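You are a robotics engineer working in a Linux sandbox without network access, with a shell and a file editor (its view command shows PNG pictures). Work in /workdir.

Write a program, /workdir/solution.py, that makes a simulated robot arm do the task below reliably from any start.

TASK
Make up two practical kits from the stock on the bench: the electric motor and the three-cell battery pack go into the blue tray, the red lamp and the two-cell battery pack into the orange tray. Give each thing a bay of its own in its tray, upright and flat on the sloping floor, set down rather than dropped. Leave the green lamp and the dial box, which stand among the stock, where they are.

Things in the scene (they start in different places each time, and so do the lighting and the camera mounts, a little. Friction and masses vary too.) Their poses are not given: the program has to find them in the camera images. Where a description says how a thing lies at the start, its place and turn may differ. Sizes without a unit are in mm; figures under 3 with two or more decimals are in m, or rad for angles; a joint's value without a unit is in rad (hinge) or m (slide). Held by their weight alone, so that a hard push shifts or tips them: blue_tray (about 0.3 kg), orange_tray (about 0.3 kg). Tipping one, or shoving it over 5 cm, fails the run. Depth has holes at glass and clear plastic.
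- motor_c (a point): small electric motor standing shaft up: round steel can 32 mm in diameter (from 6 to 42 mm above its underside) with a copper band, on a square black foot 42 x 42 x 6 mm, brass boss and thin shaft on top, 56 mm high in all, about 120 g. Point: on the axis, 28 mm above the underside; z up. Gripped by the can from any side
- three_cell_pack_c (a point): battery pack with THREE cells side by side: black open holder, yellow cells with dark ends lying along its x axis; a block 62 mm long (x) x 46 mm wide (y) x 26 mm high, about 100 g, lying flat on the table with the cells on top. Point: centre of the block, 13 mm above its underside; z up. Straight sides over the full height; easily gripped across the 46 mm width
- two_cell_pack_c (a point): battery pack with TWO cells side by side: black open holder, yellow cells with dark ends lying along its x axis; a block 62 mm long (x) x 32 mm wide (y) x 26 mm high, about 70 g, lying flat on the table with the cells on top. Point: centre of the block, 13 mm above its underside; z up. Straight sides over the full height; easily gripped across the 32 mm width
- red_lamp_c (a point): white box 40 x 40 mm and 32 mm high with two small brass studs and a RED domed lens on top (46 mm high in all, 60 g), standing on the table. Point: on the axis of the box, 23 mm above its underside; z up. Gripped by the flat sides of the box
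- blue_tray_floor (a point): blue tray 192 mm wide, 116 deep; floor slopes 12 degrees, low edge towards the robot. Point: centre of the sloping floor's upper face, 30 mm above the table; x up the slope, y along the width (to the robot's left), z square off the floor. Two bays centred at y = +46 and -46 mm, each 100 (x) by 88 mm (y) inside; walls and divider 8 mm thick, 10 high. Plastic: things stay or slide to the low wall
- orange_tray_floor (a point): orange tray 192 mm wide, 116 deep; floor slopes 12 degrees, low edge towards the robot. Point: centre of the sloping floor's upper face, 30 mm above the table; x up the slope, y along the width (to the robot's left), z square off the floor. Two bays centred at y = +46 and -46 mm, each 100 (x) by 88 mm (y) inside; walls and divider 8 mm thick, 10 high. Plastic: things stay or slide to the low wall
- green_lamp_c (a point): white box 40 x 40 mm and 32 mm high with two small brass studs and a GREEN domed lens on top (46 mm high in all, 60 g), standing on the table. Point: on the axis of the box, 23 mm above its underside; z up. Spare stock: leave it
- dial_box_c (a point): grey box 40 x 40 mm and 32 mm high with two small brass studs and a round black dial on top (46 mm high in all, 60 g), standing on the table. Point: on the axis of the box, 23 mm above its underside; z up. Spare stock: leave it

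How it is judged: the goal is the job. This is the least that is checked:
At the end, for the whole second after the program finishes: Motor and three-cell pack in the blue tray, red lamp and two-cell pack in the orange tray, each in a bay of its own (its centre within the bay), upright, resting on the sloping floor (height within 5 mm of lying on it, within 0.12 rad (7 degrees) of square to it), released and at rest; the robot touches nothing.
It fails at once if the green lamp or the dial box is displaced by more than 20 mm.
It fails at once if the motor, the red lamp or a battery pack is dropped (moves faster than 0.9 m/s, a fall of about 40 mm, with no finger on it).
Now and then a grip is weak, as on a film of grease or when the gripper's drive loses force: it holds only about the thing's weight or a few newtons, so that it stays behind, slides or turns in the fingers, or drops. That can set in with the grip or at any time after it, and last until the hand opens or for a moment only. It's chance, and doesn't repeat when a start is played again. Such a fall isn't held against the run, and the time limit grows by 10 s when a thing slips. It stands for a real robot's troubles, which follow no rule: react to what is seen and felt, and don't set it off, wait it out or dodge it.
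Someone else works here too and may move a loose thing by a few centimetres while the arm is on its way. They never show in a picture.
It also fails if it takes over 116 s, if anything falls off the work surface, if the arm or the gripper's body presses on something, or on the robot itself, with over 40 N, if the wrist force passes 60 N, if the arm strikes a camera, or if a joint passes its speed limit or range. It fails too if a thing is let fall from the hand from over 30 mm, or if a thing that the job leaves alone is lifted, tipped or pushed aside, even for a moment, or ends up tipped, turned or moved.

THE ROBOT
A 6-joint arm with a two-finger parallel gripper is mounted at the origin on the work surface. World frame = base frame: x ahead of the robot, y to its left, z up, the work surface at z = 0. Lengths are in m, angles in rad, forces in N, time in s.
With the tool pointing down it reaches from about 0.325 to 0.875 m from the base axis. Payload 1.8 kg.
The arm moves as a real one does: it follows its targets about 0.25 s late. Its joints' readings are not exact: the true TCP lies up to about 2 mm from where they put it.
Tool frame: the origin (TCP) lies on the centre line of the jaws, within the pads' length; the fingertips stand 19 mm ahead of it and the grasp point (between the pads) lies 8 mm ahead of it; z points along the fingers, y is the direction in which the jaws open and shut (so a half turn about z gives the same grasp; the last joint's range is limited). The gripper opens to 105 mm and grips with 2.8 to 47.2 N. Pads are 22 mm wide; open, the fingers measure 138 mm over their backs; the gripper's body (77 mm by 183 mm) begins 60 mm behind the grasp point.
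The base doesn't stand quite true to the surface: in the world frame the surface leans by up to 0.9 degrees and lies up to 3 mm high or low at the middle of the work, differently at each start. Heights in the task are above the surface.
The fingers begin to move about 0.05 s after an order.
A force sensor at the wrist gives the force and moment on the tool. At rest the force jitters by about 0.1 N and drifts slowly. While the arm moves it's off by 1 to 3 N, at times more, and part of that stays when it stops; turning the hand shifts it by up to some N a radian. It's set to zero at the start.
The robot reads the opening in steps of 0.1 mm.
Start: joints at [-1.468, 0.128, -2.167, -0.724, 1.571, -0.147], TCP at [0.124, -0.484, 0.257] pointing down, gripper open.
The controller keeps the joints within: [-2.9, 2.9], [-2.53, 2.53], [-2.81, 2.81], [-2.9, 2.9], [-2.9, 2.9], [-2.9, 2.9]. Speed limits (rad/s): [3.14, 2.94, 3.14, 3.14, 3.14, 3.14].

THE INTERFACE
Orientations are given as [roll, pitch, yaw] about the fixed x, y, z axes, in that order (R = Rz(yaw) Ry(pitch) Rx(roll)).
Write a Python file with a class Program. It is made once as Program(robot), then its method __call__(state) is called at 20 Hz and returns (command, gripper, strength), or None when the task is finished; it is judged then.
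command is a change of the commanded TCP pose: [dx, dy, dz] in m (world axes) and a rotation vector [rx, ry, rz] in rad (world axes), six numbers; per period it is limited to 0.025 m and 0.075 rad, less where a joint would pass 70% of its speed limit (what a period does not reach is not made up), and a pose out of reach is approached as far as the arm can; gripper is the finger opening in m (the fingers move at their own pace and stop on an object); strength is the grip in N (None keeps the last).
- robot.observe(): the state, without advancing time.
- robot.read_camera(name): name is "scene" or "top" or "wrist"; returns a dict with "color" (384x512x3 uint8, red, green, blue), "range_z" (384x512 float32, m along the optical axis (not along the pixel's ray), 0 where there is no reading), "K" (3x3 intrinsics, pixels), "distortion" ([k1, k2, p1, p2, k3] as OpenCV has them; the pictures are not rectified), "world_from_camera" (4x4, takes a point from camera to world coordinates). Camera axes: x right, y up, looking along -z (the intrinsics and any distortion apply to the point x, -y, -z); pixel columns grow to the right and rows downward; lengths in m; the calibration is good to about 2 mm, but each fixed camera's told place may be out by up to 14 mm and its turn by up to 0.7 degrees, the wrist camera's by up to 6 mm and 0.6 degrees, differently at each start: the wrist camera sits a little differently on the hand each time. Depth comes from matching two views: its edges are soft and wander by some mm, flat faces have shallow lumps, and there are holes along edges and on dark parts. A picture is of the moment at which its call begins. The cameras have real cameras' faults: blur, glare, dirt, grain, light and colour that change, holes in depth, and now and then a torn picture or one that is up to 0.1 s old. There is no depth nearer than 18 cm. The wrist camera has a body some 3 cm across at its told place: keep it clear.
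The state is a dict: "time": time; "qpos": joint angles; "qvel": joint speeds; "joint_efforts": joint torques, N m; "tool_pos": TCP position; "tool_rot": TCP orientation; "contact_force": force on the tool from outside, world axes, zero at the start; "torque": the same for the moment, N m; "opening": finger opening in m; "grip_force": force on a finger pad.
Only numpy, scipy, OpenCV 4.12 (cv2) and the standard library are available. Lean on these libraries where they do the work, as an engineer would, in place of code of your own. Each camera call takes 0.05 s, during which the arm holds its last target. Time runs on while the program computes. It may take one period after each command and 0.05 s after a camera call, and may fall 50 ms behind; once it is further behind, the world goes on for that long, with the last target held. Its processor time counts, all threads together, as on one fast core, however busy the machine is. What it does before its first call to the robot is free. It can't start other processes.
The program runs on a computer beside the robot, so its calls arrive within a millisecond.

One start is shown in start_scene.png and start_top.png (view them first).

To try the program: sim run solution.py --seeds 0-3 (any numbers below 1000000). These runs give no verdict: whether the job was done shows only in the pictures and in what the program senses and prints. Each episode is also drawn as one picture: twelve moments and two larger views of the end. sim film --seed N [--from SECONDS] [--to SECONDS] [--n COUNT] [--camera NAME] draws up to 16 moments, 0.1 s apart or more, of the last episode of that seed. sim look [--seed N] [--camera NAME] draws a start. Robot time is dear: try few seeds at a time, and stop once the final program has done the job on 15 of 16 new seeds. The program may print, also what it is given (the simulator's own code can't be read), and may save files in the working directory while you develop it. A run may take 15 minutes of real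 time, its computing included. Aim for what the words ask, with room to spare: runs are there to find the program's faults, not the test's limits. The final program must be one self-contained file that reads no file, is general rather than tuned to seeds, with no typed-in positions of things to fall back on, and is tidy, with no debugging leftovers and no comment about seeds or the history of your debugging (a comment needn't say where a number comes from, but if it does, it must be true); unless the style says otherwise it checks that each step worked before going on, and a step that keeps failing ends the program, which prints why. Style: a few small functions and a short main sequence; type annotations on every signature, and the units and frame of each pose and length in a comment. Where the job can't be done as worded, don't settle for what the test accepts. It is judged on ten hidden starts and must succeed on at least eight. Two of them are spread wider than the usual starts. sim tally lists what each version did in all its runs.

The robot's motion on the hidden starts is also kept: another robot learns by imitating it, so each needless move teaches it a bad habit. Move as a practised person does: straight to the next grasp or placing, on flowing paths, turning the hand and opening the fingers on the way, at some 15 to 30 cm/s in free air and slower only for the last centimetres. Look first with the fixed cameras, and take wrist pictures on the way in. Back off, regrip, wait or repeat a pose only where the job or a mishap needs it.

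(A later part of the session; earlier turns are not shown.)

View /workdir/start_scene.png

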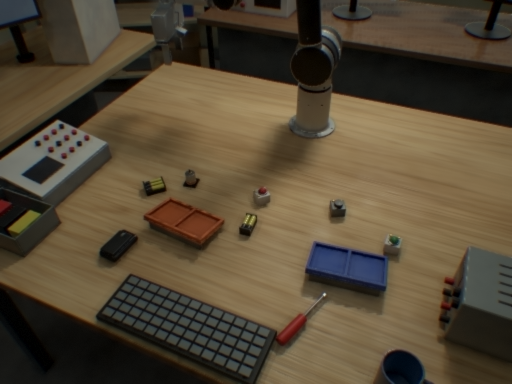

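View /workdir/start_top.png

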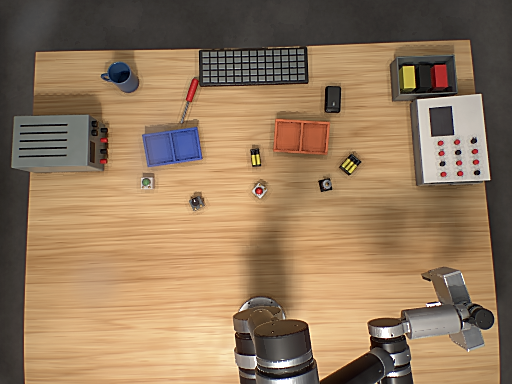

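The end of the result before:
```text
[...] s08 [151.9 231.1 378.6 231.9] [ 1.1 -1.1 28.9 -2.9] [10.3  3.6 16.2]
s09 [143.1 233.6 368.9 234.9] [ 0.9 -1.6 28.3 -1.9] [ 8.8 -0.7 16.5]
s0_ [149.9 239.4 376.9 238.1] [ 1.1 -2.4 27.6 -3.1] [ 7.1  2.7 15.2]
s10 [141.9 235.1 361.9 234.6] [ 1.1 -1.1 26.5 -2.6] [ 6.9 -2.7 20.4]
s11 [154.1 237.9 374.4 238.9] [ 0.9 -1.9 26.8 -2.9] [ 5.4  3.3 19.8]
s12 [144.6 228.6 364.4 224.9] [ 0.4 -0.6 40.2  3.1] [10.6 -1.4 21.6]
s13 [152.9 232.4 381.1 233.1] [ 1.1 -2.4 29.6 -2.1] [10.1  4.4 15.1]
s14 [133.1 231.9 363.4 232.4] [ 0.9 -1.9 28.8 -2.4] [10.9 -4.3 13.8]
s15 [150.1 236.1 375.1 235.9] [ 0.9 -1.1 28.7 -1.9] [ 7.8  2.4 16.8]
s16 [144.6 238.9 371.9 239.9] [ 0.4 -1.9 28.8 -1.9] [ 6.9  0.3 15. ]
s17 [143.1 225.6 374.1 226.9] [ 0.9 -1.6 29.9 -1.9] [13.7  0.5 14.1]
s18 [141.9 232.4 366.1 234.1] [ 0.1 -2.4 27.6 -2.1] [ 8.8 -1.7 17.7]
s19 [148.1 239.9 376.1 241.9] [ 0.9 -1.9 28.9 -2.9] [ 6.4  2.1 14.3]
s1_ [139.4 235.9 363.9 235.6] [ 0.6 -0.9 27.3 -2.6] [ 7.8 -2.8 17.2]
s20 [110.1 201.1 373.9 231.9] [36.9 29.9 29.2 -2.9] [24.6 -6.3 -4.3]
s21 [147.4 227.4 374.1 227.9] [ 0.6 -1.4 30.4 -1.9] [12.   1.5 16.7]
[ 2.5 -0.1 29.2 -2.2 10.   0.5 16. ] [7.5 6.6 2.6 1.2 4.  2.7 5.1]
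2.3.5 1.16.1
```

```bash
cd /workdir; cat > v.py <<'E'
import pickle,glob,cv2,numpy as np
from scipy.spatial.transform import Rotation as R
np.set_printoptions(precision=1,suppress=True,linewidth=200)
out=[];ims=[]
for f in sorted(glob.glob('data/s*.pkl')):
    d=pickle.load(open(f,'rb')); c=d['wrist'][0]; st=d['st']
    T=np.eye(4);T[:3,:3]=R.from_euler('xyz',st['tool_rot']).as_matrix();T[:3,3]=st['tool_pos']
    TC=np.linalg.inv(T)@c['world_from_camera']
    m=((c['range_z']==0)&(d['wrist'][1]['range_z']==0)).astype('u1')
    if f[5:8] in('s12','s20'): ims.append(np.hstack([c['color'][...,::-1],np.dstack([m*255]*3)]))
    m=cv2.morphologyEx(m,cv2.MORPH_OPEN,np.ones((3,3),'u1'))
    n,l=cv2.connectedComponents(m); m=l==l[-1,256]
    top=m.argmax(0)
    rl=np.percentile(top[70:115],75); rr=np.percentile(top[335:380],75)
    ul=np.percentile([np.nonzero(m[int(rl)+k,:240])[0].max() for k in range(3,9)],25)
    ur=np.percentile([np.nonzero(m[int(rr)+k])[0].max()-1.35*k for k in range(2,30)],25)
    n=cv2.undistortPoints(np.array([[[ul,rl]],[[ur,rr]]]),c['K'],c['distortion']).reshape(-1,2)
    r=np.c_[n[:,0],-n[:,1],-np.ones(2)]@TC[:3,:3].T
    p=TC[:3,3]+r*((.019-TC[2,3])/r[:,2:])
    print(f[5:8],np.array([ul,rl,ur,rr]),p.ravel()*1000); out.append(p.ravel()*1000)
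print(np.mean(out,0),np.std(out,0))
cv2.imwrite('a.png',np.vstack(ims))
E
python3 v.py
cat > per.py <<'E'
import pickle,glob,cv2,numpy as np
np.set_printoptions(precision=1,suppress=True,linewidth=200)
def cloud(fr,up=2):
    c=fr[0]; z=np.stack([f['range_z'] for f in fr]); n=(z>0).sum(0); z=z.sum(0)/np.maximum(n,1)
    rgb=np.mean([f['color'] for f in fr],0)
    v,u=np.mgrid[0:384:1/up,0:512:1/up]; z=z[v.astype(int),u.astype(int)].ravel(); rgb=rgb[v.astype(int),u.astype(int)].reshape(-1,3)
    o=(1/up-1)/2
    n=cv2.undistortPoints(np.stack([u+o,v+o],-1).reshape(-1,1,2),c['K'],c['distortion']).reshape(-1,2)
    T=c['world_from_camera']; P=(np.c_[n[:,0],-n[:,1],-np.ones(len(n))]*z[:,None])@T[:3,:3].T+T[:3,3]
    k=(z>0)&(P[:,0]>.25)&(P[:,0]<.95)&(abs(P[:,1])<.65); P=P[k]; rgb=rgb[k]
    A=np.c_[P[:,:2],np.ones(len(P))]; w=np.array([0,0,np.median(P[:,2])])
    for t in (.02,.01,.006,.006):
        k=abs(P[:,2]-A@w)<t; w=np.linalg.lstsq(A[k],P[k,2],rcond=None)[0]
    h=P[:,2]-A@w
    H=np.full((350,650),-1.); C=np.zeros((350,650,3)); o=np.argsort(h); i=((.95-P[o,0])/.002).astype(int); j=((.65-P[o,1])/.002).astype(int)
    H[i,j]=h[o]; C[i,j]=rgb[o]
    return H,C,w,h[k].std()
if __name__=='__main__':
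  ims=[]
  for f in sorted(glob.glob('data/s*.pkl'))[:3]:
    d=pickle.load(open(f,'rb'))
    for n in('top','scene'):
        H,C,w,s=cloud(d[n]); print(n,w*1000,s*1000)
        zz=cv2.applyColorMap(np.clip((H+.01)/0.07*255,0,255).astype('u1'),cv2.COLORMAP_JET); zz[H==-1]=0
        ims.append(np.hstack([C[...,::-1].astype('u1'),zz])[60:])
  cv2.imwrite('b.png',cv2.resize(np.vstack(ims[:4]),None,fx=1.5,fy=1.5))
E
python3 per.py
```

View /workdir/a.png

View /workdir/b.png

```text
s02 [147.  230.  402.4 229. ] [ 10.  -52.2  19.   10.4  68.6  19. ]
s03 [153.  218.  404.2 219. ] [ 16.  -48.9  19.   15.4  68.9  19. ]
s04 [151.  224.  397.4 222. ] [ 13.  -50.1  19.   13.9  65.8  19. ]
s05 [152.  236.  398.3 237. ] [  7.  -50.1  19.    6.3  67.   19. ]
s06 [144. 231. 397. 229.] [  9.5 -53.7  19.   10.4  66.   19. ]
s07 [150.  233.  408.4 232. ] [  8.5 -50.9  19.    8.9  71.5  19. ]
s08 [153.  230.  406.3 229. ] [ 10.  -49.4  19.   10.4  70.4  19. ]
s09 [144.  232.  395.2 233. ] [  9.  -53.7  19.    8.4  65.3  19. ]
s0_ [151.2 237.  403.4 235. ] [  6.4 -50.5  19.    7.3  69.3  19. ]
s10 [142.2 234.  385.5 232. ] [  8.  -54.6  19.    8.9  60.7  19. ]
s11 [155.  236.  399.1 236. ] [  7.  -48.6  19.    6.8  67.4  19. ]
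s12 [145.  228.  403.7 228. ] [ 11.  -53.1  19.   10.9  69.1  19. ]
s13 [154.  230.  409.6 231. ] [ 10.  -48.9  19.    9.3  72.1  19. ]
s14 [134.  230.  390.6 230. ] [ 10.  -58.4  19.    9.9  63.   19. ]
s15 [151. 235. 402. 234.] [  7.5 -50.5  19.    7.9  68.7  19. ]
s16 [145.  237.  398.3 238. ] [  6.4 -53.5  19.    5.8  67.1  19. ]
s17 [144.  224.  402.8 225. ] [ 13.  -53.4  19.   12.4  68.5  19. ]
s18 [142.  230.  390.8 232. ] [ 10.  -54.6  19.    8.9  63.2  19. ]
s19 [149. 238. 403. 239.] [  6.  -51.6  19.    5.3  69.4  19. ]
s1_ [139.2 235.  388.9 233. ] [  7.5 -56.1  19.    8.4  62.3  19. ]
s20 [147. 231. 402. 229.] [  9.5 -52.3  19.   10.4  68.4  19. ]
s21 [148.  226.  403.2 226. ] [ 12.  -51.6  19.   11.9  68.8  19. ]
[  9.4 -52.1  19.    9.5  67.3  19. ] [2.5 2.5 0.  2.5 2.9 0. ]
top [13.  -3.5 -5.1] 2.7211633309361
scene [ 17.4   0.5 -17.9] 1.918742086317354
top [-2.5 13.6 -6.3] 2.691629165441426
scene [-5.4  6.6 10.6] 1.9245060572315253
top [-11.5   0.8  -4.8] 2.733428914710429
scene [-16.9  -4.1  25.9] 1.9298855783285318
```

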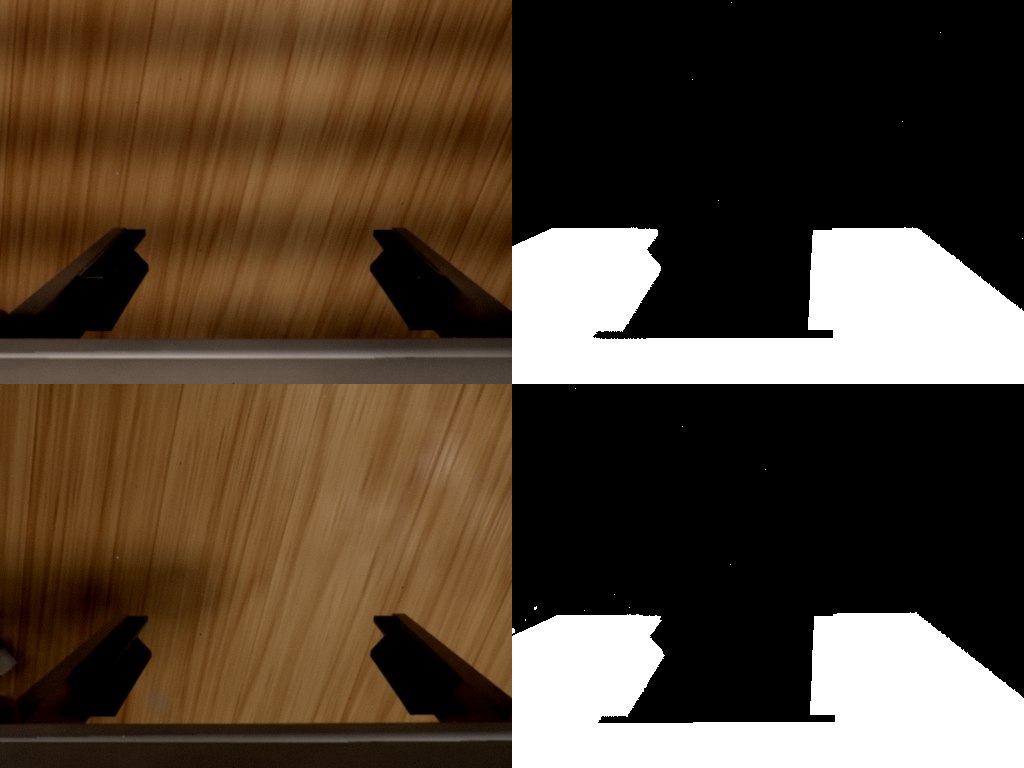

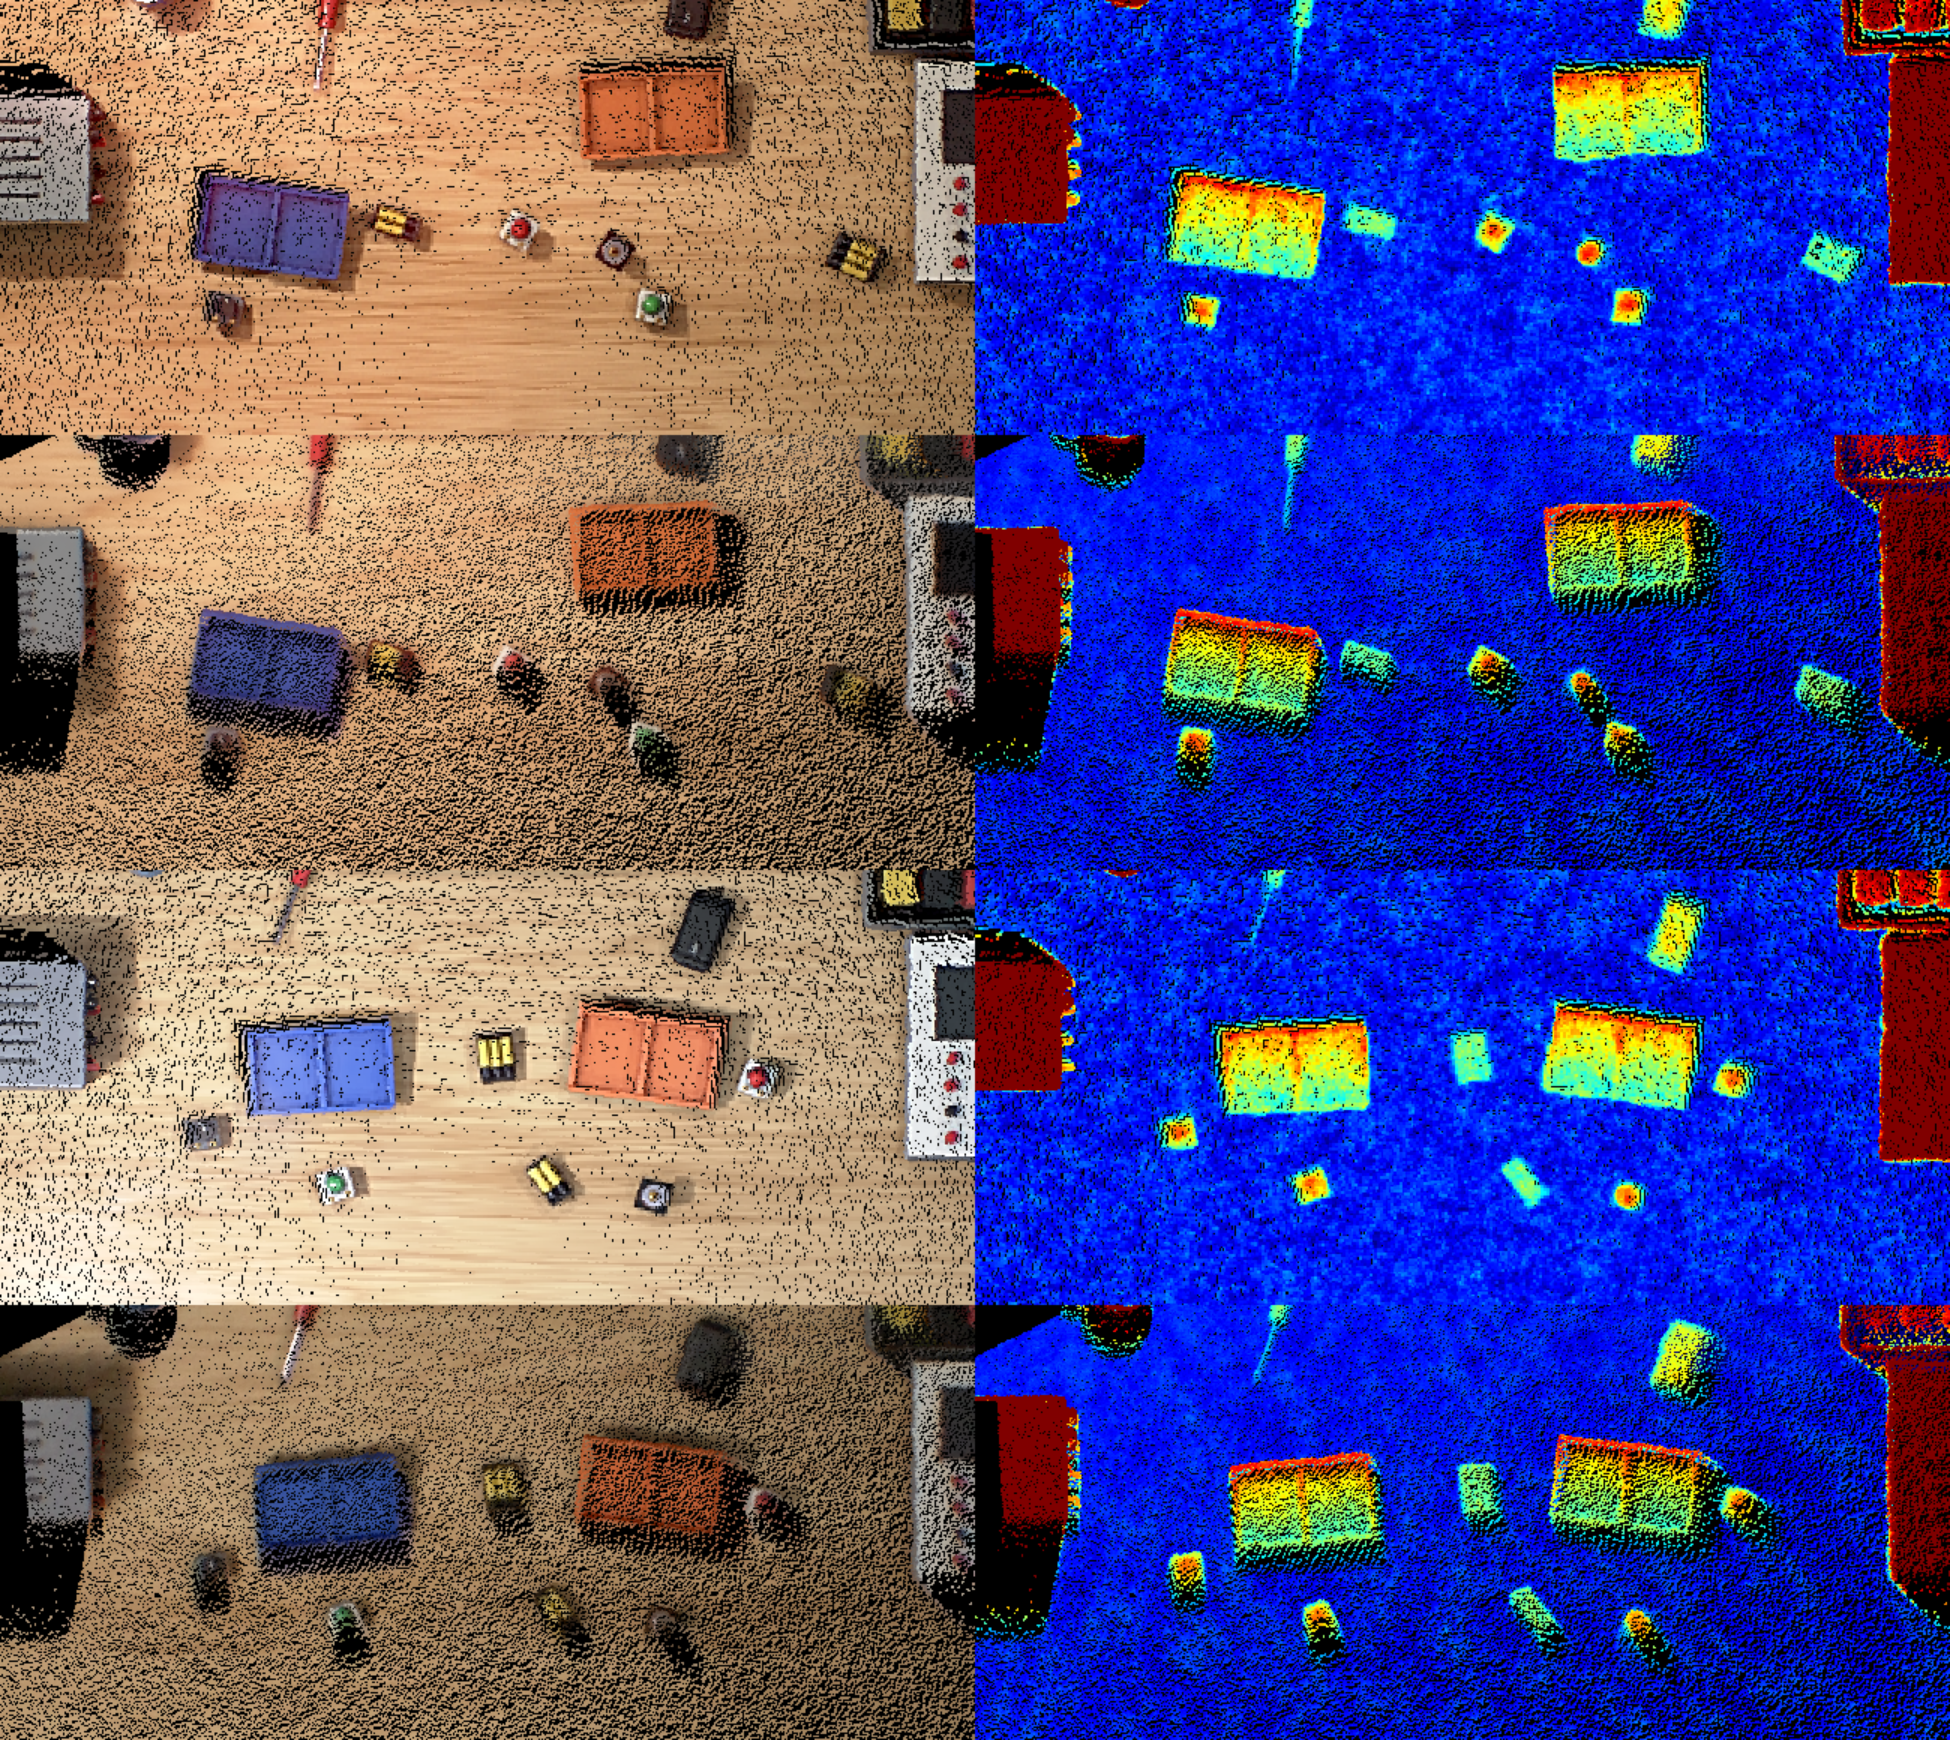

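```bash
cd /workdir; cat > percep.py <<'E'
from __future__ import annotations

import itertools
from collections.abc import Callable, Generator
from dataclasses import dataclass, field
from typing import Any

import cv2
import numpy as np
from scipy.spatial.transform import Rotation

Array = np.ndarray

SLOPE = np.radians(12)
TIP_AHEAD = 0.019
FINGER_CORNERS = np.array([[0.0095, -0.0521, TIP_AHEAD], [0.0095, 0.0673, TIP_AHEAD]])


def frame(position: Any, rotvec: Any = (0, 0, 0)) -> Array:
    pose = np.eye(4)
    pose[:3, :3] = Rotation.from_rotvec(rotvec).as_matrix()
    pose[:3, 3] = position
    return pose


def into(pose: Array, points: Array) -> Array:
    return (points - pose[:3, 3]) @ pose[:3, :3]


def rays(picture: dict, pixels: Array) -> Array:
    flat = cv2.undistortPoints(pixels.reshape(-1, 1, 2).astype(float), picture["K"], picture["distortion"])[:, 0]
    return np.c_[flat[:, 0], -flat[:, 1], -np.ones(len(flat))]


def wrist_mount_error(pictures: list[dict], tool: Array) -> Array:
    blind = np.all([p["range_z"] == 0 for p in pictures], axis=0).astype(np.uint8)
    labels = cv2.connectedComponents(cv2.morphologyEx(blind, cv2.MORPH_OPEN, np.ones((3, 3))))[1]
    hand = labels == labels[-1, 256]
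    top = hand.argmax(axis=0)
    left_row, right_row = int(np.percentile(top[70:115], 75)), int(np.percentile(top[335:380], 75))
    left = np.percentile([239 - hand[left_row + k, 239::-1].argmax() for k in range(3, 9)], 25)
    right = np.percentile([511 - hand[right_row + k, ::-1].argmax() - 1.35 * k for k in range(2, 30)], 25)
    mount = np.linalg.inv(tool) @ pictures[0]["world_from_camera"]
    sight = rays(pictures[0], np.array([[left, left_row], [right, right_row]])) @ mount[:3, :3].T
    sight *= np.ptp(FINGER_CORNERS[:, 1]) / np.linalg.norm(sight[0] - sight[1])
    error = (FINGER_CORNERS - sight).mean(axis=0) - mount[:3, 3]
    return mount[:3, :3].T @ error if np.linalg.norm(error) < 0.012 else np.zeros(3)


@dataclass
class View:
    points: Array
    tint: Array
    table: Array


RAYS = {}
def view_of(name, picture, shift=np.zeros(3)):
    step = 2 if name == "wrist" else 1
    if name not in RAYS:
        RAYS[name] = rays(picture, np.mgrid[0:384:step, 0:512:step][::-1].reshape(2, -1).T)
    depth = picture["range_z"][::step, ::step].ravel()
    pose = picture["world_from_camera"]
    points = (RAYS[name] * depth[:, None] + shift) @ pose[:3, :3].T + pose[:3, 3]
    keep = (depth > 0) & (points[:, 0] > 0.15) & (points[:, 2] > -0.05) & (np.hypot(points[:, 0], points[:, 1]) < 1.0)
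    points, colour = points[keep], picture["color"][::step, ::step].reshape(-1, 3)[keep] + 8.0
    some = points[::7]
    design = np.c_[some[:, :2], np.ones(len(some))]
    plane = np.array([0, 0, np.percentile(some[:, 2], 25)])
    for band in (0.014, 0.008, 0.005, 0.004):
        flat = np.abs(some[:, 2] - design @ plane) < band
        plane = np.linalg.lstsq(design[flat], some[flat, 2], rcond=None)[0]
    return View(points, colour / colour.sum(axis=1, keepdims=True), frame([0, 0, plane[2]], [plane[1], -plane[0], 0]))


def block(x, y, half_x, half_y, soft, radius=0.0):
    dx, dy = np.abs(x) - half_x + radius, np.abs(y) - half_y + radius
    outside = np.hypot(np.maximum(dx, 0), np.maximum(dy, 0)) + np.minimum(np.maximum(dx, dy), 0) - radius
    return np.clip(0.5 - outside / soft, 0, 1)

@dataclass(frozen=True)
class Shape:
    half: tuple
    height: Callable
    yaws: Array
    colour: tuple = (0,0,0)

def tray_h(x,y,s):
    return block(x,y,.0567,.096,s)*(.040+x*np.tan(SLOPE)-.010*block(x,np.abs(y)-.046,.049,.042,s))
Q=np.pi/2
SH=dict(
 blue=Shape((.057,.096),tray_h,np.arange(-.8,.81,.1),(-1,0,1)),
 orange=Shape((.057,.096),tray_h,np.arange(-.8,.81,.1),(1,0,-1)),
 motor=Shape((.021,.021),lambda x,y,s:.005*block(x,y,.023,.023,s,.023)+.037*block(x,y,.016,.016,s,.016),np.zeros(1)),
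 lamp=Shape((.02,.02),lambda x,y,s:.032*block(x,y,.02,.02,s)+.011*block(x,y,.011,.011,s,.011),np.arange(0,Q,Q/6),(1,-1,0)),
 p3=Shape((.031,.023),lambda x,y,s:.024*block(x,y,.031,.023,s),np.arange(0,2*Q,Q/6),(0,1,-1)),
 p2=Shape((.031,.016),lambda x,y,s:.024*block(x,y,.031,.016,s),np.arange(0,2*Q,Q/6),(0,1,-1)))

def locate(view, surface, shape, centre, reach, cell, wc=1.):
    size = int((np.hypot(*shape.half) + 0.008) / cell)
    n = int(reach / cell) + size
    local = into(surface, view.points)
    index = np.rint((local[:, :2] - centre) / cell).astype(int) + n
    keep = ((index >= 0) & (index <= 2 * n)).all(axis=1)
    flat = index[keep] @ [2 * n + 1, 1]
    def total(v): return np.bincount(flat, v, (2*n+1)**2).reshape(2*n+1,-1).astype(np.float32)
    count = total(None)
    seen = np.minimum(count, 1)
    h = total(np.clip(local[keep, 2], 0, 0.07)) / np.maximum(count, 1)
    tint = total(view.tint[keep] @ shape.colour) / np.maximum(count, 1)
    x, y = np.mgrid[-size:size + 1, -size:size + 1] * cell
    def corr(a,b): return cv2.matchTemplate(a, b.astype(np.float32), cv2.TM_CCORR)
    core = np.hypot(x, y) < 0.6*min(shape.half)
    hue = corr(tint, core)/np.maximum(corr(seen, core),1)
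    layers = np.dstack([h*h, -2*h, seen])
    def best(yaw):
        u, v = x*np.cos(yaw)+y*np.sin(yaw), y*np.cos(yaw)-x*np.sin(yaw)
        m = shape.height(u, v, 2*cell)
        w = block(u, v, shape.half[0]+.008, shape.half[1]+.008, cell)
        s = corr(seen, w)
        misfit = np.sqrt(np.abs(corr(layers, np.dstack([w, w*m, w*m*m])))/np.maximum(s,1))
        cover = corr(seen, m)/m.sum()
        cost = misfit - .02*wc*hue + .04*np.maximum(.5-cover,0)+ (cover<.2)
        i = np.unravel_index(cost.argmin(), cost.shape)
        return cost[i], misfit[i], hue[i], cover[i], *(centre+(np.array(i)+size-n)*cell), yaw
    b = min(map(best, shape.yaws))
    if len(shape.yaws)>1:
        d=shape.yaws[1]-shape.yaws[0]
        for k in (2.5,6,14): b=min(b,best(b[-1]+d/k),best(b[-1]-d/k))
    return np.array(b)
E
cat > t1.py <<'E'
import pickle,glob,time
from percep import *
cv2.setNumThreads(1)
np.set_printoptions(precision=1,suppress=True,linewidth=200)
ims=[]
for f in sorted(glob.glob('data/s*.pkl')):
    d=pickle.load(open(f,'rb')); t=time.time()
    vs=[view_of('top',c) for c in d['top']]
    v=View(np.vstack([a.points for a in vs]),np.vstack([a.tint for a in vs]),vs[0].table)
    t1=time.time()
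    im=cv2.resize(d['top'][0]['color'][...,::-1],None,fx=2,fy=2).copy(); c=d['top'][0]
    s=''
    for k,sh in SH.items():
        b=locate(v,v.table,sh,np.array([.55,0]),.6,.004)
        s+=f' {k} {b[1]*1000:.1f} {b[2]:.2f} ({b[4]:.2f},{b[5]:.2f})'
        P=np.array([[1,1],[1,-1],[-1,-1],[-1,1]])*sh.half@np.array([[np.cos(b[6]),np.sin(b[6])],[-np.sin(b[6]),np.cos(b[6])]])+b[4:6]
        P=np.c_[P,np.full(4,.03),np.ones(4)]@v.table.T; P=into(c['world_from_camera'],P[:,:3])*[1,-1,-1]
        px=cv2.projectPoints(P,np.zeros(3),np.zeros(3),c['K'],c['distortion'])[0]*2+.5
        cv2.polylines(im,[px.round().astype(int)],True,(0,255,0)); cv2.putText(im,k,tuple(px.max(0)[0].astype(int).tolist()),0,.5,(0,0,0),1)
    print(f[5:8],s,round(t1-t,2),round(time.time()-t1,2)); ims.append(im[180:460,200:860])
ims+= [ims[0]*0]*2
cv2.imwrite('a.png',np.vstack([np.hstack(ims[i:i+3]) for i in range(0,24,3)]))
E
python3 t1.py
cat > t2.py <<'E'
import pickle,glob,time
from percep import *
cv2.setNumThreads(1)
np.set_printoptions(precision=1,suppress=True,linewidth=200)
for f in sorted(glob.glob('data/p_*.pkl')):
    log,fr=pickle.load(open(f,'rb'))
    v=view_of('top',fr[0]); st=fr[3]['st']
    T=np.eye(4);T[:3,:3]=Rotation.from_euler('xyz',st['tool_rot']).as_matrix();T[:3,3]=st['tool_pos']
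    e=wrist_mount_error(fr[3:5],T); print('err',e*1000)
    for k,sh in SH.items():
        b=locate(v,v.table,sh,np.array([.55,0]),.6,.004); print(k,b[1:]*[1000,100,100,1000,1000,57.3])
        for c in fr[5:]:
            if c['name']!='wrist': continue
            t=time.time()
            w=view_of('wrist',c,e)
            a=locate(w,w.table,sh,b[4:6],.05,.002)
            if a[3]>.3 and a[1]<.012: print('   ',c['tag'],(c['st']['tool_pos']*1000).round(),round(c['st']['tool_rot'][2],1),a[1:]*[1000,100,100,1000,1000,57.3],'z',((w.table@[a[4],a[5],0,1])[2]*1000).round(1),w.table[:2,2]*1000,round(time.time()-t,3))
E
python3 t2.py
```

View /workdir/a.png

```text
s02  blue 5.8 0.15 (0.53,0.29) orange 6.4 0.39 (0.68,-0.22) motor 5.0 0.00 (0.49,-0.17) lamp 5.7 0.50 (0.52,-0.04) p3 4.3 0.22 (0.49,-0.49) p2 4.6 0.21 (0.53,0.12) 0.13 3.28
s03  blue 5.6 0.26 (0.57,0.22) orange 5.6 0.29 (0.58,-0.21) motor 5.5 0.00 (0.40,-0.22) lamp 5.1 0.38 (0.55,-0.36) p3 4.0 0.20 (0.58,-0.01) p2 4.7 0.19 (0.42,-0.08) 0.07 3.28
s04  blue 5.4 0.28 (0.64,-0.30) orange 5.9 0.39 (0.67,0.25) motor 5.9 0.00 (0.50,0.30) lamp 5.3 0.49 (0.40,0.34) p3 4.4 0.21 (0.48,-0.02) p2 4.4 0.23 (0.51,0.15) 0.05 3.35
s05  blue 6.0 0.24 (0.64,0.25) orange 5.5 0.39 (0.67,-0.13) motor 4.4 0.00 (0.58,0.10) lamp 8.4 0.51 (0.44,-0.41) p3 4.0 0.22 (0.47,-0.18) p2 4.1 0.24 (0.42,-0.32) 0.07 3.43
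s06  blue 5.7 0.29 (0.65,-0.04) orange 5.3 0.36 (0.60,0.25) motor 4.6 0.00 (0.49,-0.42) lamp 7.6 0.51 (0.52,-0.17) p3 3.4 0.23 (0.44,0.23) p2 4.4 0.23 (0.51,0.06) 0.08 3.7
s07  blue 5.8 0.26 (0.71,-0.10) orange 5.8 0.36 (0.61,0.18) motor 4.6 0.00 (0.44,0.18) lamp 5.5 0.44 (0.54,-0.21) p3 4.3 0.22 (0.50,-0.39) p2 3.5 0.24 (0.42,0.32) 0.07 3.47
s08  blue 6.5 0.22 (0.59,-0.09) orange 5.2 0.20 (0.68,0.14) motor 5.2 0.00 (0.55,-0.30) lamp 5.5 0.37 (0.58,0.28) p3 3.4 0.16 (0.37,0.28) p2 4.0 0.18 (0.49,-0.42) 0.06 3.59
s09  blue 6.2 0.24 (0.60,-0.18) orange 5.9 0.41 (0.67,0.22) motor 4.6 0.00 (0.36,-0.23) lamp 4.8 0.45 (0.35,0.31) p3 4.4 0.24 (0.49,-0.08) p2 3.8 0.21 (0.43,0.05) 0.06 3.49
s0_  blue 6.0 0.21 (0.61,0.28) orange 5.9 0.33 (0.57,-0.03) motor 4.8 0.00 (0.46,-0.25) lamp 6.1 0.48 (0.61,-0.28) p3 4.0 0.21 (0.42,0.40) p2 4.1 0.17 (0.49,0.18) 0.06 3.33
s10  blue 6.1 0.27 (0.68,-0.20) orange 5.5 0.32 (0.67,0.24) motor 6.3 0.00 (0.53,-0.43) lamp 4.9 0.48 (0.43,-0.01) p3 4.0 0.20 (0.51,0.17) p2 4.6 0.25 (0.38,0.27) 0.06 3.35
s11  blue 6.0 0.14 (0.69,-0.17) orange 5.9 0.18 (0.56,0.06) motor 5.4 0.00 (0.48,-0.12) lamp 5.9 0.08 (0.44,-0.40) p3 4.4 0.16 (0.40,0.31) p2 4.3 0.16 (0.54,0.38) 0.06 3.3
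s12  blue 5.9 0.31 (0.55,0.18) orange 6.0 0.31 (0.64,-0.21) motor 6.5 0.00 (0.49,-0.04) lamp 6.2 0.41 (0.49,-0.31) p3 3.7 0.24 (0.42,0.19) p2 4.5 0.23 (0.36,0.36) 0.07 3.25
s13  blue 5.6 0.21 (0.52,0.26) orange 5.2 0.33 (0.71,-0.06) motor 5.0 0.00 (0.37,-0.33) lamp 6.3 0.40 (0.55,0.07) p3 4.1 0.15 (0.38,0.33) p2 5.0 0.13 (0.52,0.48) 0.05 2.99
s14  blue 6.1 0.29 (0.65,-0.05) orange 5.5 0.35 (0.67,0.22) motor 5.0 0.00 (0.36,0.24) lamp 4.5 0.40 (0.49,-0.17) p3 5.1 0.24 (0.52,0.40) p2 3.9 0.20 (0.43,0.04) 0.05 2.9
s15  blue 5.2 0.30 (0.58,0.21) orange 6.2 0.29 (0.59,-0.08) motor 4.4 0.00 (0.49,0.05) lamp 5.4 0.39 (0.38,0.23) p3 4.4 0.17 (0.53,-0.29) p2 3.8 0.20 (0.42,0.36) 0.06 3.14
s16  blue 5.9 0.29 (0.57,0.12) orange 6.3 0.24 (0.59,-0.30) motor 4.6 0.00 (0.44,0.27) lamp 4.7 0.43 (0.34,0.39) p3 3.6 0.22 (0.45,-0.04) p2 3.9 0.23 (0.42,-0.14) 0.05 2.91
s17  blue 5.5 0.24 (0.64,0.12) orange 5.8 0.35 (0.67,-0.12) motor 4.4 0.00 (0.43,0.30) lamp 7.1 0.49 (0.39,0.15) p3 4.3 0.20 (0.37,-0.22) p2 4.4 0.23 (0.37,-0.32) 0.06 2.89
s18  blue 5.7 0.29 (0.58,0.14) orange 5.9 0.33 (0.69,-0.10) motor 5.3 0.00 (0.47,0.01) lamp 5.3 0.47 (0.39,-0.26) p3 3.9 0.19 (0.55,-0.16) p2 4.0 0.21 (0.39,0.23) 0.05 2.88
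s19  blue 5.5 0.27 (0.69,0.16) orange 5.6 0.28 (0.72,-0.07) motor 4.4 0.00 (0.57,-0.14) lamp 5.7 0.33 (0.43,0.07) p3 4.5 0.18 (0.55,0.30) p2 4.1 0.19 (0.52,-0.33) 0.06 3.03
s1_  blue 6.0 0.28 (0.59,-0.14) orange 6.0 0.29 (0.53,0.17) motor 5.3 0.00 (0.50,0.39) lamp 5.9 0.46 (0.42,-0.16) p3 3.8 0.22 (0.38,0.21) p2 4.7 0.23 (0.49,0.01) 0.06 2.99
s20  blue 5.4 0.33 (0.69,0.09) orange 6.1 0.22 (0.54,-0.26) motor 5.1 0.00 (0.59,-0.06) lamp 6.3 0.43 (0.47,0.16) p3 4.7 0.22 (0.39,0.24) p2 4.5 0.20 (0.52,-0.43) 0.06 3.12
s21  blue 5.2 0.21 (0.52,0.20) orange 5.2 0.36 (0.69,-0.17) motor 6.4 0.00 (0.55,-0.28) lamp 5.1 0.43 (0.39,0.21) p3 3.9 0.18 (0.51,0.03) p2 4.3 0.18 (0.58,0.44) 0.07 3.0
err [-1.7  2.4  0.1]
blue [  6.   20.5  91.4 614.  280.    3. ]
orange [  5.7  33.1  94.2 574.  -32.    8.4]
    move [ 439. -229.  208.] -0.4 [  5.6   8.5  37.8 564.  -32.    7.5] z 5.4 [ -3.5 -19.8] 0.254
    still [ 480. -201.  201.] -0.3 [  4.3   8.9  54.1 564.  -32.    7.6] z 4.8 [ -2.2 -20.2] 0.209
    move [ 501. -142.  129.] -0.9 [  4.5   6.9  45.5 564.  -32.    7.6] z 3.9 [ -6.3 -18.5] 0.215
    move [501. -58. 129.] -0.5 [  3.1  20.1  86.  564.  -32.    7.5] z 2.8 [ -2.6 -20.2] 0.213
    move [500.  35. 129.] 0.0 [  3.7  38.8  93.2 564.  -32.    7.6] z 1.4 [  2.2 -20.3] 0.211
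    move [499. 112. 133.] 0.4 [  4.3  42.4  55.  564.  -32.    6.7] z 0.4 [  6.  -19.1] 0.217
    still [500. 149. 131.] 0.6 [  7.7  38.7  41.7 564.  -30.    7.1] z 0.1 [  7.  -18.4] 0.23
motor [   5.2    0.    84.9  462.  -248.     0. ]
    move [ 270. -370.  238.] -0.9 [   3.1    0.    67.7  454.  -246.     0. ] z 3.8 [ -8.4 -16.5] 0.019
    move [ 362. -291.  220.] -0.6 [   2.9    0.    77.9  454.  -246.     0. ] z 2.1 [ -5.7 -18.7] 0.019
    move [ 439. -229.  208.] -0.4 [   3.3    0.    80.3  454.  -246.     0. ] z 0.8 [ -3.5 -19.8] 0.017
    still [ 480. -201.  201.] -0.3 [   3.4    0.    80.2  454.  -248.     0. ] z 0.2 [ -2.2 -20.2] 0.014
    still [ 500. -201.  131.] -1.2 [   3.8    0.    85.3  454.  -246.     0. ] z -0.2 [ -8.1 -16.2] 0.014
    move [ 503. -195.  132.] -1.2 [   3.7    0.    85.9  454.  -246.     0. ] z -0.3 [ -7.9 -16.7] 0.014
    move [ 501. -142.  129.] -0.9 [   4.2    0.    87.3  454.  -248.     0. ] z -0.8 [ -6.3 -18.5] 0.014
lamp [   6.9   47.9   91.7  610.  -280.    22.4]
    still [ 480. -201.  201.] -0.3 [   4.    40.3   58.8  606.  -280.    21. ] z -0.1 [ -2.2 -20.2] 0.04
    still [ 500. -201.  131.] -1.2 [   4.1   37.5   90.8  606.  -280.    22.1] z 0.5 [ -8.1 -16.2] 0.041
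    move [ 503. -195.  132.] -1.2 [   3.6   34.3   78.3  606.  -280.    22.1] z 0.3 [ -7.9 -16.7] 0.041
p3 [  4.6  20.5  90.3 422.  396.  165. ]
p2 [  4.8  16.9  95.2 494.  184.   22.6]
    move [500.  35. 129.] 0.0 [  3.1  13.8  78.4 484.  184.   22.9] z 6.0 [  2.2 -20.3] 0.058
    move [499. 112. 133.] 0.4 [  2.9  16.8  86.9 484.  184.   22.9] z 5.0 [  6.  -19.1] 0.055
    still [500. 149. 131.] 0.6 [  2.4  16.7  87.8 484.  184.   22.9] z 4.6 [  7.  -18.4] 0.059
err [4.5 1.7 1.9]
blue [   6.2   27.6   91.6  586.  -136.     4.4]
    move [ 438. -229.  208.] -0.4 [   2.    56.8   60.8  598.  -150.     4.8] z 1.2 [11.8 -5.6] 0.223
    still [ 480. -201.  201.] -0.3 [   2.6   49.1   83.8  596.  -150.     4.4] z 0.8 [12.4 -5.3] 0.225
    still [ 500. -201.  131.] -1.2 [   2.7   53.2   60.3  598.  -150.     4.8] z 0.7 [ 9.7 -5.4] 0.222
    move [ 503. -195.  132.] -1.2 [   2.3   52.7   71.1  598.  -150.     4.4] z 0.6 [ 9.9 -5.2] 0.226
    move [ 501. -142.  129.] -0.9 [   2.7   55.1   82.7  596.  -150.     4.8] z 0.2 [11.1 -5.9] 0.227
    move [501. -58. 129.] -0.5 [   2.2   63.8   48.2  596.  -150.     4.8] z -0.5 [13.  -5.9] 0.242
    move [500.  35. 129.] 0.0 [   5.2   67.4   30.7  592.  -152.     1.3] z -1.1 [15.  -5.2] 0.26
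orange [  6.1  28.7  94.6 530.  172.   -6.1]
    move [500.  35. 129.] 0.0 [  4.1  45.1  72.4 542.  150.   -6.1] z 1.2 [15.  -5.2] 0.263
    move [499. 112. 133.] 0.4 [  4.1  47.2  93.1 542.  150.   -6.1] z 0.6 [16.1 -4.2] 0.234
    still [500. 149. 131.] 0.6 [  4.2  63.2  91.2 542.  150.   -6.1] z 0.4 [16.7 -3.3] 0.234
motor [  4.8   0.   83.  498.  388.    0. ]
lamp [   6.4   46.8   91.7  418.  -156.    77.4]
    move [ 270. -370.  237.] -0.9 [   4.1   65.7   55.9  432.  -174.    77.5] z 4.5 [ 9.  -4.2] 0.04
    move [ 361. -291.  220.] -0.6 [   4.3   66.6   74.3  432.  -174.    76.4] z 3.6 [10.3 -5.1] 0.045
    move [ 438. -229.  208.] -0.4 [   3.6   56.7   82.1  434.  -174.    76.4] z 3.0 [11.8 -5.6] 0.043
    still [ 480. -201.  201.] -0.3 [   4.4   61.4   76.5  432.  -174.    75. ] z 2.7 [12.4 -5.3] 0.044
    move [ 501. -142.  129.] -0.9 [   4.1   62.5   84.9  432.  -174.    76.1] z 1.9 [11.1 -5.9] 0.044
    move [501. -58. 129.] -0.5 [   4.2   63.9   82.9  434.  -174.    76.1] z 1.5 [13.  -5.9] 0.041
p3 [  4.6  22.8  94.7 378.  212.   97.6]
p2 [  5.1  23.3  94.5 490.   12.  120. ]
    move [ 438. -229.  208.] -0.4 [  2.9  29.6  61.  504.   -6.  118.9] z 3.1 [11.8 -5.6] 0.059
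    still [ 480. -201.  201.] -0.3 [  2.8  28.8  65.3 504.   -6.  118.6] z 2.7 [12.4 -5.3] 0.066
    move [501. -58. 129.] -0.5 [  2.1  29.8  55.1 504.   -8.  120. ] z 1.5 [13.  -5.9] 0.062
    move [500.  35. 129.] 0.0 [  2.9  34.5  86.8 504.   -8.  118.9] z 1.0 [15.  -5.2] 0.073
    move [499. 112. 133.] 0.4 [  3.1  35.8  73.8 504.   -8.  118.9] z 0.6 [16.1 -4.2] 0.062
    still [500. 149. 131.] 0.6 [  3.1  35.6  64.9 504.   -8.  121.1] z 0.5 [16.7 -3.3] 0.064
```

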